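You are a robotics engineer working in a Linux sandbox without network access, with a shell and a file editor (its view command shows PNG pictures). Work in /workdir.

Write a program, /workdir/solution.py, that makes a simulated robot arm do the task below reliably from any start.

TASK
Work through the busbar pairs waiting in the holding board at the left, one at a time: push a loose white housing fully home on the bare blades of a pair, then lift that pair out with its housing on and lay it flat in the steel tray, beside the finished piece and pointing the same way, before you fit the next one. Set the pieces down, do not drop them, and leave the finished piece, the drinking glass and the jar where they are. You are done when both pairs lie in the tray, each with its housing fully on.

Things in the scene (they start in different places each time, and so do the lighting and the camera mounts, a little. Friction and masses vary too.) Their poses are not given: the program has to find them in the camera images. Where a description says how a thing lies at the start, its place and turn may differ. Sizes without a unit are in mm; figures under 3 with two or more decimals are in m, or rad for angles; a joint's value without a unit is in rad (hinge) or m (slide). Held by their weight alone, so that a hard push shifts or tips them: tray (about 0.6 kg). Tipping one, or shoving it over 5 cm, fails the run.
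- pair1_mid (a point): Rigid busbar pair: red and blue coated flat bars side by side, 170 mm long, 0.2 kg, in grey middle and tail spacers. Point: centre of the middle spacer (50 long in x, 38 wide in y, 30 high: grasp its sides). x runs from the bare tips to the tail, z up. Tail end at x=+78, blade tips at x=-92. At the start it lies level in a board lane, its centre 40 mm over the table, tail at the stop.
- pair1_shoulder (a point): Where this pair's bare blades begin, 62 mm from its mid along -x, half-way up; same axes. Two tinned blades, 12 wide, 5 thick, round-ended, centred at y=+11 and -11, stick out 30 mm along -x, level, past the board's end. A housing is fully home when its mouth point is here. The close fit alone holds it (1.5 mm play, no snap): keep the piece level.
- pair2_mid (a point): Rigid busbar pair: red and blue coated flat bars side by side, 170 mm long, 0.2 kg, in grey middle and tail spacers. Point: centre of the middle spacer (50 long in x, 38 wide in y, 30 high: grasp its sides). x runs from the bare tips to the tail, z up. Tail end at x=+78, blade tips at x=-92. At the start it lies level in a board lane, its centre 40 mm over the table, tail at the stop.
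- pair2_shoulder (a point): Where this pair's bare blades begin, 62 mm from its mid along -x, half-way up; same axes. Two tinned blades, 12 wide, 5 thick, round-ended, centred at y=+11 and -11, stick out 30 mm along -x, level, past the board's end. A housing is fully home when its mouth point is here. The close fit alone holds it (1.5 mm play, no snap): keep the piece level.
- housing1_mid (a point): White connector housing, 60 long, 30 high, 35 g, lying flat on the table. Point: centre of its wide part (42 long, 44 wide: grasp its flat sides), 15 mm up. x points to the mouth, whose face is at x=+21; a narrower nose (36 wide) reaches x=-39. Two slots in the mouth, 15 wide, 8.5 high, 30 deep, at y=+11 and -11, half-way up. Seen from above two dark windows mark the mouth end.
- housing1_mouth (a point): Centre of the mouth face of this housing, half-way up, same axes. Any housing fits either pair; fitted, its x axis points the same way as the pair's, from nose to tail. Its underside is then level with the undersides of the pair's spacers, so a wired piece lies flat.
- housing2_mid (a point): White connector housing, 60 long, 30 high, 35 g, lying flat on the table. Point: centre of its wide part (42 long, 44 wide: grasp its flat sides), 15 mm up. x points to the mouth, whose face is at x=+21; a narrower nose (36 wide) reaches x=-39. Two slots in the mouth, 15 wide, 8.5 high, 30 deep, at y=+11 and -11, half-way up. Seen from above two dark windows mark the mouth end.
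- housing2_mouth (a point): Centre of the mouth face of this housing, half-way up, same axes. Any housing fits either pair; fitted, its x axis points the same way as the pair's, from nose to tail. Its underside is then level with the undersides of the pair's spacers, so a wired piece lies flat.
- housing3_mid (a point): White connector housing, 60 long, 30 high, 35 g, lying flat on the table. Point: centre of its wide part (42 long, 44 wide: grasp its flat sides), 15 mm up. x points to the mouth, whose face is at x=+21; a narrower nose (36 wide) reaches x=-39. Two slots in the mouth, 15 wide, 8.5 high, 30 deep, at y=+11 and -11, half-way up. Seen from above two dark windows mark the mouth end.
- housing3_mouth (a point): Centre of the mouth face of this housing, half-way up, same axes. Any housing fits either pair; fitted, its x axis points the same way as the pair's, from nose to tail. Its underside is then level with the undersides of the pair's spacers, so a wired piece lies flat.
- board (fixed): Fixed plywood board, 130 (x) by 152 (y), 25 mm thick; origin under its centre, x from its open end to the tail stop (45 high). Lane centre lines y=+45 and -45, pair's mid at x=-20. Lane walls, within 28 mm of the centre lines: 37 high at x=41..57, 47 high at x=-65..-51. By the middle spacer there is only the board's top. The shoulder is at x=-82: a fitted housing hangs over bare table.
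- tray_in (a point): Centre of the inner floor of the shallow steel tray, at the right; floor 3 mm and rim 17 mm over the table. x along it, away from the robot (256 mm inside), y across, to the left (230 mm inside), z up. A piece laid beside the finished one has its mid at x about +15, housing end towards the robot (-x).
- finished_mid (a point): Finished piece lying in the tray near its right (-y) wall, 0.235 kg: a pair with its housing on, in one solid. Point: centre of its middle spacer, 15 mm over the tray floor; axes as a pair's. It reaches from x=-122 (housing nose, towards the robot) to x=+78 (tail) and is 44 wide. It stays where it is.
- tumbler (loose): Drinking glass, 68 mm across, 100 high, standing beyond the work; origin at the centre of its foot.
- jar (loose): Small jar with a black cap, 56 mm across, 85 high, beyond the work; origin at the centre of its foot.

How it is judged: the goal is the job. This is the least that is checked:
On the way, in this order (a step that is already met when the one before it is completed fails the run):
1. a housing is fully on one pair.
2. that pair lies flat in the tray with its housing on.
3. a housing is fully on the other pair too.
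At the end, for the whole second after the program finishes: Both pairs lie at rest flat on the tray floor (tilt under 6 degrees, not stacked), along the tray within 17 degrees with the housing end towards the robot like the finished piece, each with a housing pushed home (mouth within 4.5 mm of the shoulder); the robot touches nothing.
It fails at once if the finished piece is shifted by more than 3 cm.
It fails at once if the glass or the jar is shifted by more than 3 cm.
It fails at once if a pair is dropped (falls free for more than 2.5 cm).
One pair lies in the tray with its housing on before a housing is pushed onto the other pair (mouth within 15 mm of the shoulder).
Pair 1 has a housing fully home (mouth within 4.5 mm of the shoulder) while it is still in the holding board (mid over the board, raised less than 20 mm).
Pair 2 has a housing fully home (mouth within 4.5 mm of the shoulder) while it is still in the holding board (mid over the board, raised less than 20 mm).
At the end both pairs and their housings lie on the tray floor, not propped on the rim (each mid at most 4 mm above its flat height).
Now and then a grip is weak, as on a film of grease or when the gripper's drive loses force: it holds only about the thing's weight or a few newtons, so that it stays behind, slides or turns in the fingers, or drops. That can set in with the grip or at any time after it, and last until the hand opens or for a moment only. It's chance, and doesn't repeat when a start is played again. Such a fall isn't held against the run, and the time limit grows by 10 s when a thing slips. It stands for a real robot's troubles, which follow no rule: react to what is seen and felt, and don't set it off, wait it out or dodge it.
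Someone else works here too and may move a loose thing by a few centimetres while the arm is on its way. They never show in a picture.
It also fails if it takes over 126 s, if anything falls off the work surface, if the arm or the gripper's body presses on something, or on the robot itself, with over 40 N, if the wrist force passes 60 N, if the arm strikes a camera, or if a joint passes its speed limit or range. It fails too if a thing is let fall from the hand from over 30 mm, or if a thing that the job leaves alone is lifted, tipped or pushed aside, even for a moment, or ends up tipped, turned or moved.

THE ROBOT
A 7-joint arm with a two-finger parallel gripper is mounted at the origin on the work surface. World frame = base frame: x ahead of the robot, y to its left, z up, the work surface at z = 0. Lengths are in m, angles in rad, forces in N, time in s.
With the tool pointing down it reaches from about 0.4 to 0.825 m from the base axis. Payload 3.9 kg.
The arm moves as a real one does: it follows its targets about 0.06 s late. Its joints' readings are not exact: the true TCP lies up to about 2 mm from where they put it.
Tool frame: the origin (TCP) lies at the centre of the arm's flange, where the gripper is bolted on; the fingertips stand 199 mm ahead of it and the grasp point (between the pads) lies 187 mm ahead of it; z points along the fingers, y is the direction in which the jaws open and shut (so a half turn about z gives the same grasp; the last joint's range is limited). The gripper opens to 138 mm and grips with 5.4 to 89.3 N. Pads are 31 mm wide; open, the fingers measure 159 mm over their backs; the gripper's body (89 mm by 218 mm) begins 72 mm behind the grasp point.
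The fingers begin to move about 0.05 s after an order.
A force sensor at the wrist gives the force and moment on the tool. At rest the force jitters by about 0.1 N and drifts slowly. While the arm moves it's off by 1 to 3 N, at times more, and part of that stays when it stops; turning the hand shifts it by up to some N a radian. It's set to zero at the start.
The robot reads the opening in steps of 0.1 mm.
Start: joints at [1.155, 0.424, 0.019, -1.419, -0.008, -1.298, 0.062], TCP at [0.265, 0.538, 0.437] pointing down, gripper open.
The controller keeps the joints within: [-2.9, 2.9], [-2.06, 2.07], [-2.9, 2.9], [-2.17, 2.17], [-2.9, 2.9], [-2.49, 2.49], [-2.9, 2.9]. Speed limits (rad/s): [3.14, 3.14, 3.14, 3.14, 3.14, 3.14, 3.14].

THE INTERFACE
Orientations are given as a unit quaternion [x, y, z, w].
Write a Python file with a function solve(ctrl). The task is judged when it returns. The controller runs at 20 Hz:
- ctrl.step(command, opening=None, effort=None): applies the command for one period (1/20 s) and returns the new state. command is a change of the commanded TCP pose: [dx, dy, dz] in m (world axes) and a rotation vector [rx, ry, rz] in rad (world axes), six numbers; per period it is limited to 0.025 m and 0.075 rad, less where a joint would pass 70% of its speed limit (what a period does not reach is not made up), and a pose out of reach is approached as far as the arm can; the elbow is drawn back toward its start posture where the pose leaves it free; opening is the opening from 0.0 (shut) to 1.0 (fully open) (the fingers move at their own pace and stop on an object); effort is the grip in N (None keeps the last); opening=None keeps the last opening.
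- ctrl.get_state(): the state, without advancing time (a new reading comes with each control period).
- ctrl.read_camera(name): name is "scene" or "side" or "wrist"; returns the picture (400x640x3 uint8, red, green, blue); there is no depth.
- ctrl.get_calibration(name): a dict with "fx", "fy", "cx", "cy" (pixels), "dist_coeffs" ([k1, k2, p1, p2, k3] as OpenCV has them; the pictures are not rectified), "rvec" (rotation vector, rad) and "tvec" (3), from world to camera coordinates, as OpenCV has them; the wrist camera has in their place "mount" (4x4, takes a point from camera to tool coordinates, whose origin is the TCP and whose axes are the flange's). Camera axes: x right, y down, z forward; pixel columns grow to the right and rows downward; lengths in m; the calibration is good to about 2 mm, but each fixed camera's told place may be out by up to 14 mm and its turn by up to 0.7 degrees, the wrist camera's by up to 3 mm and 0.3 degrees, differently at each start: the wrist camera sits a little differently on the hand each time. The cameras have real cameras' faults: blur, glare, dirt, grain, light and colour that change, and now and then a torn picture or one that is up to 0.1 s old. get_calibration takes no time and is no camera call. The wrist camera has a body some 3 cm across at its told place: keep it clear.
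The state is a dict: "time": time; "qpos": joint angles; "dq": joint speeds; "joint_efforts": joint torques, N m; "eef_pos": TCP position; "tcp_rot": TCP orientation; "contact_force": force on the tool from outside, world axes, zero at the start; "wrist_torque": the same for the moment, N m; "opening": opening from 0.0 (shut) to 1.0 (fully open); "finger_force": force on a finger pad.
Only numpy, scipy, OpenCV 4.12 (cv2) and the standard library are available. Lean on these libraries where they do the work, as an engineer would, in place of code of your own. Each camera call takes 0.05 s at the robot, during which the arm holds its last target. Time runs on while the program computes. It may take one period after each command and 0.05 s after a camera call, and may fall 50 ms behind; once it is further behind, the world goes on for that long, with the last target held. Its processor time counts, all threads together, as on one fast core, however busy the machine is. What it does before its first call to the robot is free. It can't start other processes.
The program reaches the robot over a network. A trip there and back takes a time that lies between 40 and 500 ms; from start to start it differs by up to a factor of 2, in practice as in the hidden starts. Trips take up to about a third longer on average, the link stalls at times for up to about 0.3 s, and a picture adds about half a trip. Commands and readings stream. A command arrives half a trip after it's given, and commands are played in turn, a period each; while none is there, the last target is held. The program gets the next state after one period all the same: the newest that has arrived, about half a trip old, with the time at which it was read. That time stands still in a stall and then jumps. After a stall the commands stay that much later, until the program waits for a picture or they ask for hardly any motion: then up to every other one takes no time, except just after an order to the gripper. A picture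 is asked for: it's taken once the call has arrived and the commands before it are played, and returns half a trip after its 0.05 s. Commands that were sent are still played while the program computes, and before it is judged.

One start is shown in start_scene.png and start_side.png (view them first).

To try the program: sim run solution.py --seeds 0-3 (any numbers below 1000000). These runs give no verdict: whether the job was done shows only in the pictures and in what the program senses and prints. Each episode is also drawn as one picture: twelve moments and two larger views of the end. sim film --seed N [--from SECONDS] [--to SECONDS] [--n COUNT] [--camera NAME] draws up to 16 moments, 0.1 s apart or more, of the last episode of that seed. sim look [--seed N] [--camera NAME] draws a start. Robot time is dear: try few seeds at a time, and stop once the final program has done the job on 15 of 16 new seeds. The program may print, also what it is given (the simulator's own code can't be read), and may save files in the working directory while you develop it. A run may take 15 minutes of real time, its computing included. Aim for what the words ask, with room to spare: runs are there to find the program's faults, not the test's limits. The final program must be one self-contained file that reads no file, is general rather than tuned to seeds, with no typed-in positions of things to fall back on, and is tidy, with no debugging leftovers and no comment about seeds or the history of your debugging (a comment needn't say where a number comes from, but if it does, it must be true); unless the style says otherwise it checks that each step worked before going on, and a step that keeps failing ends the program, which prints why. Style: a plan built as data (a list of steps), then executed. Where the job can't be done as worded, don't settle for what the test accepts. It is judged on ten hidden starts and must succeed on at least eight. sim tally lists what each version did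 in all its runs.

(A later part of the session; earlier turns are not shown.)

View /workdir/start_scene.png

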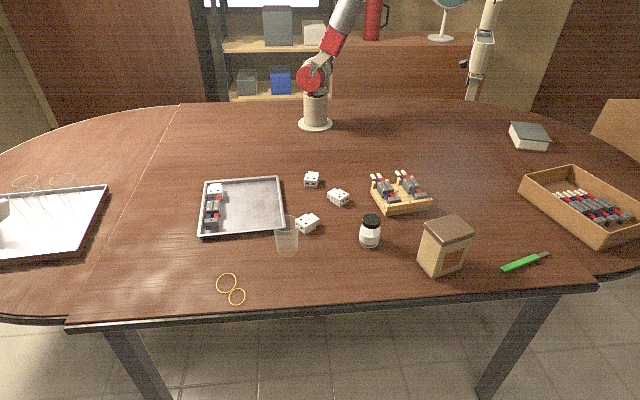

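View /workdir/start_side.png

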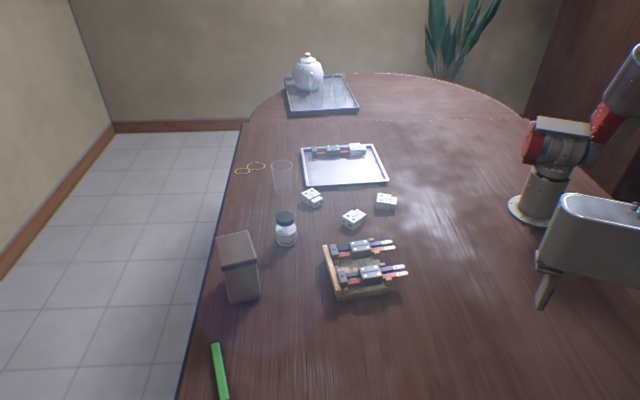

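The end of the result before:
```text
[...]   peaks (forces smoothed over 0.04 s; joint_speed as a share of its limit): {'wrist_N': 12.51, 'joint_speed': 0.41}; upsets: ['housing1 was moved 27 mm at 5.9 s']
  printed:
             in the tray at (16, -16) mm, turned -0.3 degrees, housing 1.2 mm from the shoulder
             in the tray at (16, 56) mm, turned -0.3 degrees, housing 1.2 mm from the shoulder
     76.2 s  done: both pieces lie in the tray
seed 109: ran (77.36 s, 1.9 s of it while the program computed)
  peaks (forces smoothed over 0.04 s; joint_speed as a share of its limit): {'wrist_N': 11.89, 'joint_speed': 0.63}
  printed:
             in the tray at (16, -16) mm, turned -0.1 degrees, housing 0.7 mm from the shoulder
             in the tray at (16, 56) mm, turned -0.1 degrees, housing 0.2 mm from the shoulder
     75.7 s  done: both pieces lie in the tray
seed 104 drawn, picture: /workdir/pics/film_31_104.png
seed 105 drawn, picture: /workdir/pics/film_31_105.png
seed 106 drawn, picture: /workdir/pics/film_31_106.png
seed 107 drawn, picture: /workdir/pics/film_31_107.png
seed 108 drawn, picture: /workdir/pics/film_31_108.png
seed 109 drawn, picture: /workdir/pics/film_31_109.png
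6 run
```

```bash
cd /workdir; sim run solution.py --seeds 110-115 2>&1 | cut -c1-260 > r3.txt; grep -v -E '^ +[0-9.]+ s  (survey|pair)' r3.txt; python3 -c "
import cv2,numpy as np,glob
im=[cv2.resize(cv2.imread(sorted(glob.glob(f'pics/film_*_{s}.png'))[-1])[675:],None,fx=.55,fy=.55,interpolation=cv2.INTER_AREA) for s in range(100,116)]
im+=[im[0]*0]*2
cv2.imwrite('pics/m.png',np.vstack([np.hstack(im[i:i+3]) for i in range(0,18,3)]))"; sim tally | tail -20
```

View /workdir/pics/m.png

```text
seed 110: ran (82.38 s, 1.82 s of it while the program computed)
  peaks (forces smoothed over 0.04 s; joint_speed as a share of its limit): {'wrist_N': 11.39, 'joint_speed': 0.44}
  printed:
             in the tray at (16, -16) mm, turned -0.0 degrees, housing 0.7 mm from the shoulder
             in the tray at (15, 56) mm, turned -0.0 degrees, housing 0.8 mm from the shoulder
     80.7 s  done: both pieces lie in the tray
seed 111: ran (74.38 s, 1.91 s of it while the program computed)
  peaks (forces smoothed over 0.04 s; joint_speed as a share of its limit): {'wrist_N': 9.22, 'joint_speed': 0.38}
  printed:
             in the tray at (15, -16) mm, turned -0.0 degrees, housing 0.9 mm from the shoulder
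             in the tray at (15, 56) mm, turned -0.0 degrees, housing 0.5 mm from the shoulder
     72.8 s  done: both pieces lie in the tray
seed 112: ran (83.92 s, 1.93 s of it while the program computed)
  peaks (forces smoothed over 0.04 s; joint_speed as a share of its limit): {'wrist_N': 15.01, 'joint_speed': 0.86}
  printed:
             the grip feels weak; letting go to grip again
             the grip feels weak; letting go to grip again
             in the tray at (15, -16) mm, turned 0.2 degrees, housing 1.1 mm from the shoulder
             the grip feels weak; letting go to grip again
             in the tray at (15, 56) mm, turned 0.1 degrees, housing 1.0 mm from the shoulder
     82.3 s  done: both pieces lie in the tray
seed 113: ran (73.69 s, 1.93 s of it while the program computed)
  peaks (forces smoothed over 0.04 s; joint_speed as a share of its limit): {'wrist_N': 13.33, 'joint_speed': 0.58}
  printed:
             in the tray at (16, -16) mm, turned -0.0 degrees, housing 0.7 mm from the shoulder
             in the tray at (15, 56) mm, turned -0.1 degrees, housing 0.5 mm from the shoulder
     72.1 s  done: both pieces lie in the tray
seed 114: ran (76.19 s, 1.66 s of it while the program computed)
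  peaks (forces smoothed over 0.04 s; joint_speed as a share of its limit): {'wrist_N': 9.81, 'joint_speed': 0.35}
  printed:
             in the tray at (16, -16) mm, turned 0.1 degrees, housing 0.3 mm from the shoulder
             in the tray at (15, 56) mm, turned 0.1 degrees, housing 0.3 mm from the shoulder
     74.6 s  done: both pieces lie in the tray
seed 115: ran (78.37 s, 1.75 s of it while the program computed)
  peaks (forces smoothed over 0.04 s; joint_speed as a share of its limit): {'wrist_N': 9.59, 'joint_speed': 0.29}
  printed:
             in the tray at (16, -16) mm, turned 0.0 degrees, housing 0.4 mm from the shoulder
             in the tray at (16, 56) mm, turned 0.1 degrees, housing 0.6 mm from the shoulder
     76.7 s  done: both pieces lie in the tray
seed 110 drawn, picture: /workdir/pics/film_37_110.png
seed 111 drawn, picture: /workdir/pics/film_37_111.png
seed 112 drawn, picture: /workdir/pics/film_37_112.png
seed 113 drawn, picture: /workdir/pics/film_37_113.png
seed 114 drawn, picture: /workdir/pics/film_37_114.png
seed 115 drawn, picture: /workdir/pics/film_37_115.png
6 run
version 1, p0.py: 1 runs, on seeds 0; peak wrist force 0 N, highest fall 0 mm, largest shift of a thing to be left alone 0 mm
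version 2, p1.py: 3 runs, on seeds 0-1,5; peak wrist force 7 N, highest fall 0 mm, largest shift of a thing to be left alone 0 mm
version 3, p2.py: 1 runs, on seeds 2; peak wrist force 3 N, highest fall 0 mm, largest shift of a thing to be left alone 0 mm
version 4, dev.py: 2 runs, on seeds 1-2; peak wrist force 19 N, highest fall 0 mm, largest shift of a thing to be left alone 0 mm
version 5, dev.py: 4 runs, on seeds 0,2,5-6; peak wrist force 27 N, highest fall 1 mm, largest shift of a thing to be left alone 0 mm
version 6, dev.py: 4 runs, on seeds 0,5,7-8; peak wrist force 37 N, highest fall 0 mm, largest shift of a thing to be left alone 0 mm
version 7, devi.py: 4 runs, on seeds 0,5,7-8; peak wrist force 23 N, highest fall 40 mm, largest shift of a thing to be left alone 3 mm
version 8, devi.py: 2 runs, on seeds 3-4; peak wrist force 10 N, highest fall 0 mm, largest shift of a thing to be left alone 0 mm
version 9, solution.py as it stands: 16 runs, on seeds 100-115; peak wrist force 25 N, highest fall 0 mm, largest shift of a thing to be left alone 0 mm
```

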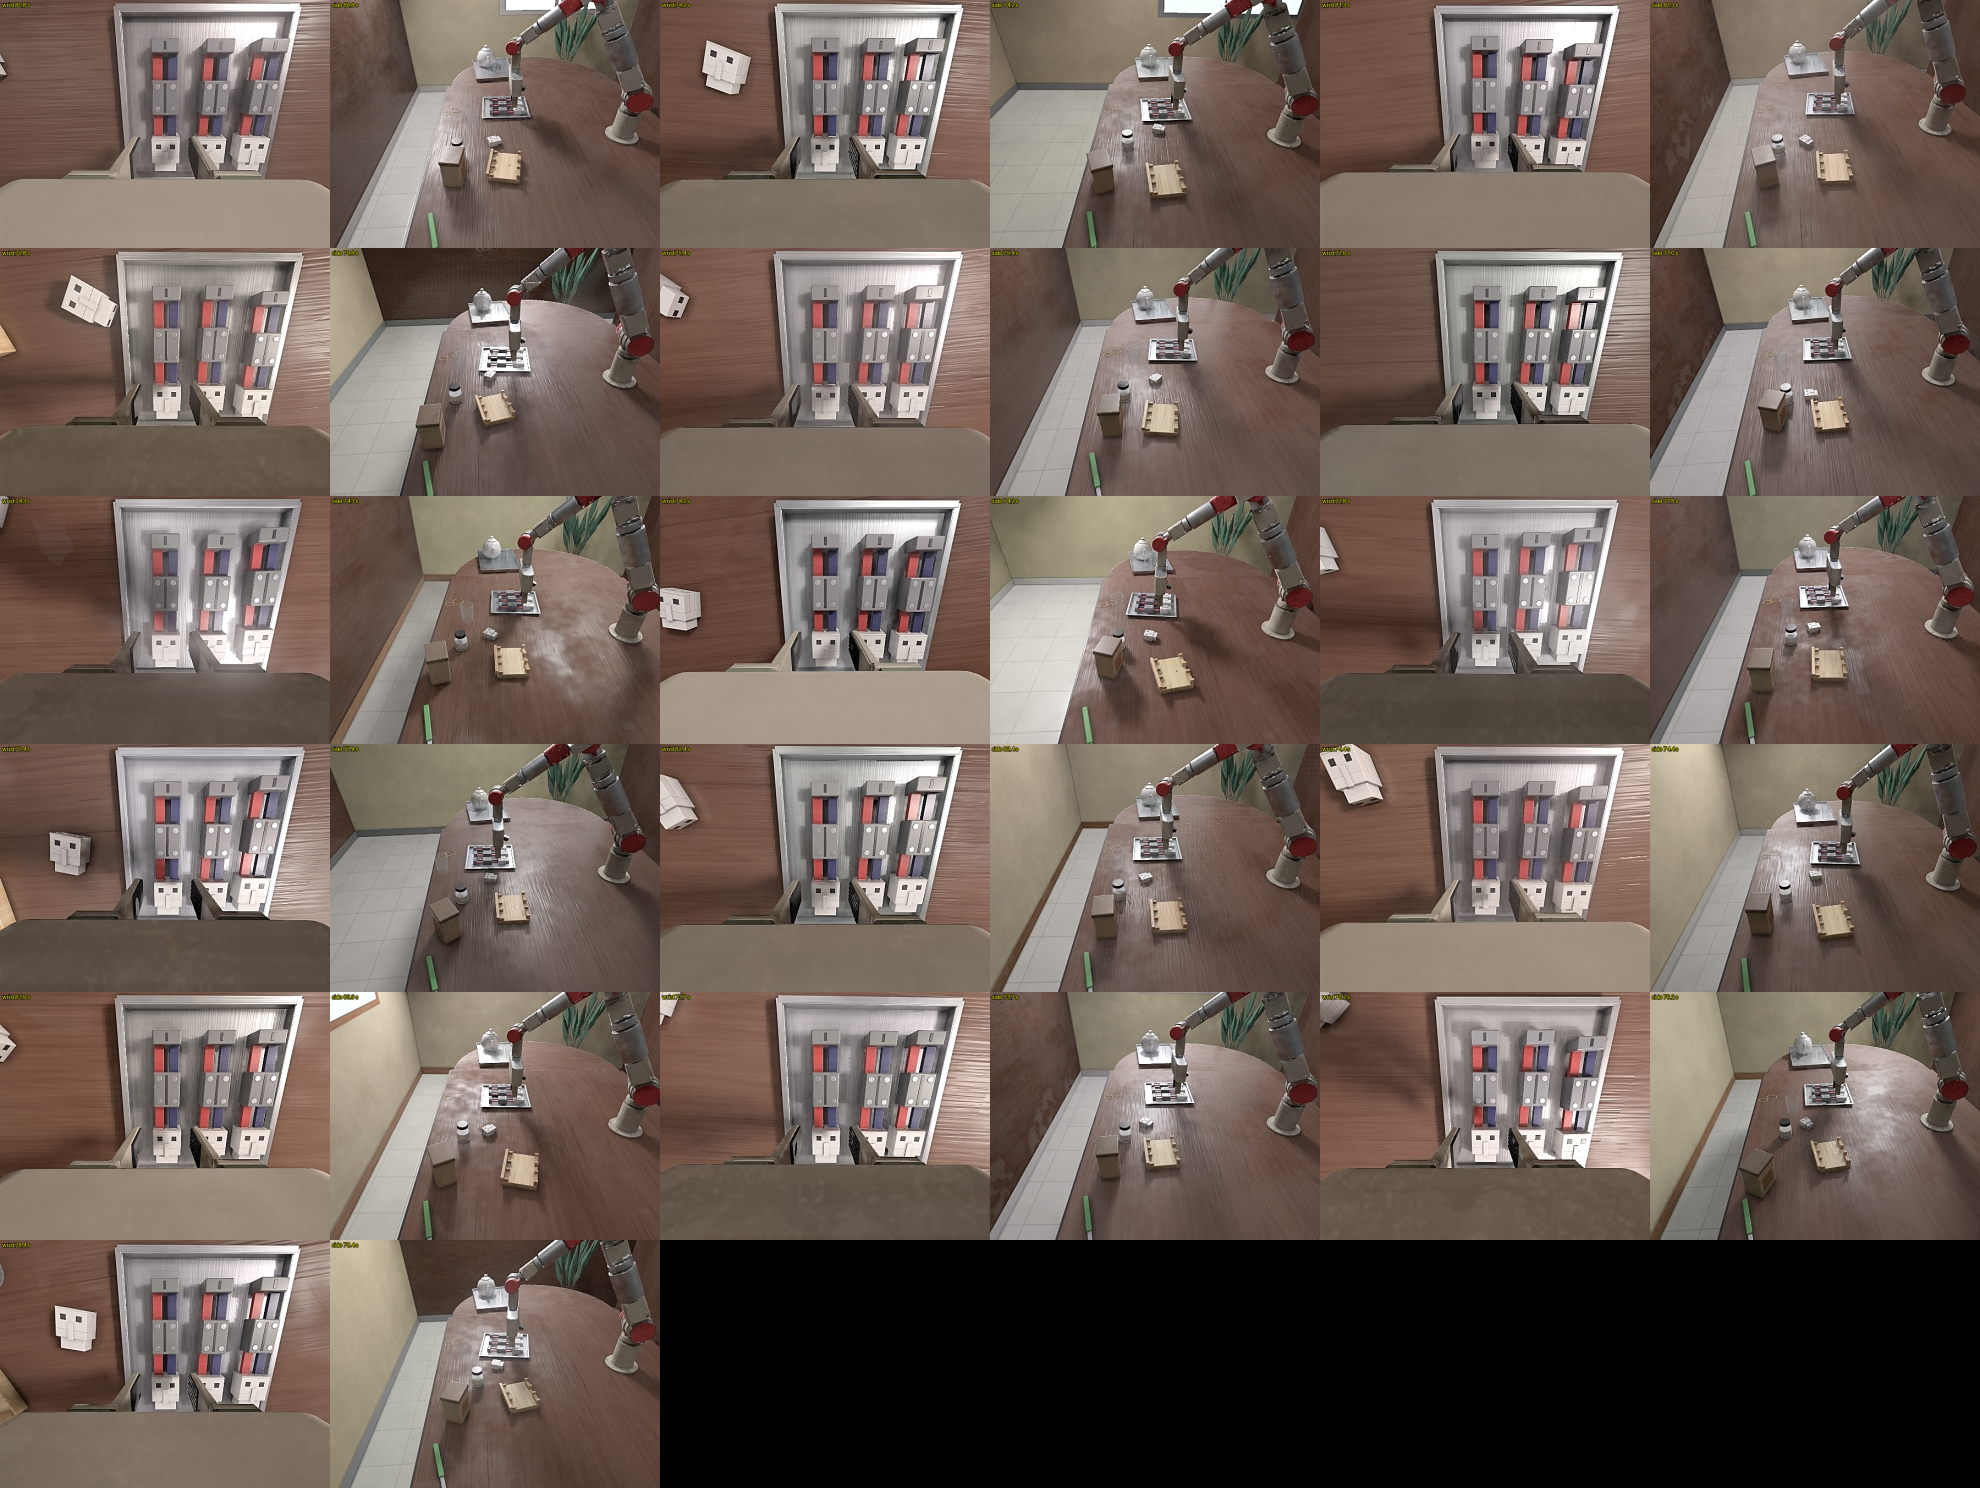

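```bash
cd /workdir; grep -n -i -E 'DBG|seed|pickle|open\(|fmt\(|fp\(|INJECT' solution.py; python3 -m py_compile solution.py && echo ok; grep -c 'feels weak' r2.txt r3.txt; mkdir -p dev; mv p0.py p1.py p2.py pl.py u.py tv*.py sh.py lg.py part?.py dbg.py inj.py dev.py devi.py mk*.sh r?.txt data dev/; ls
```

```text
368:    def is_open(self):
926:            Step("lay piece", cell.lay_piece, piece, unless=lambda _: cell.arm.is_open()),
ok
r2.txt:1
r3.txt:3
__pycache__
dev
pics
solution.py
start_scene.png
start_side.png
```

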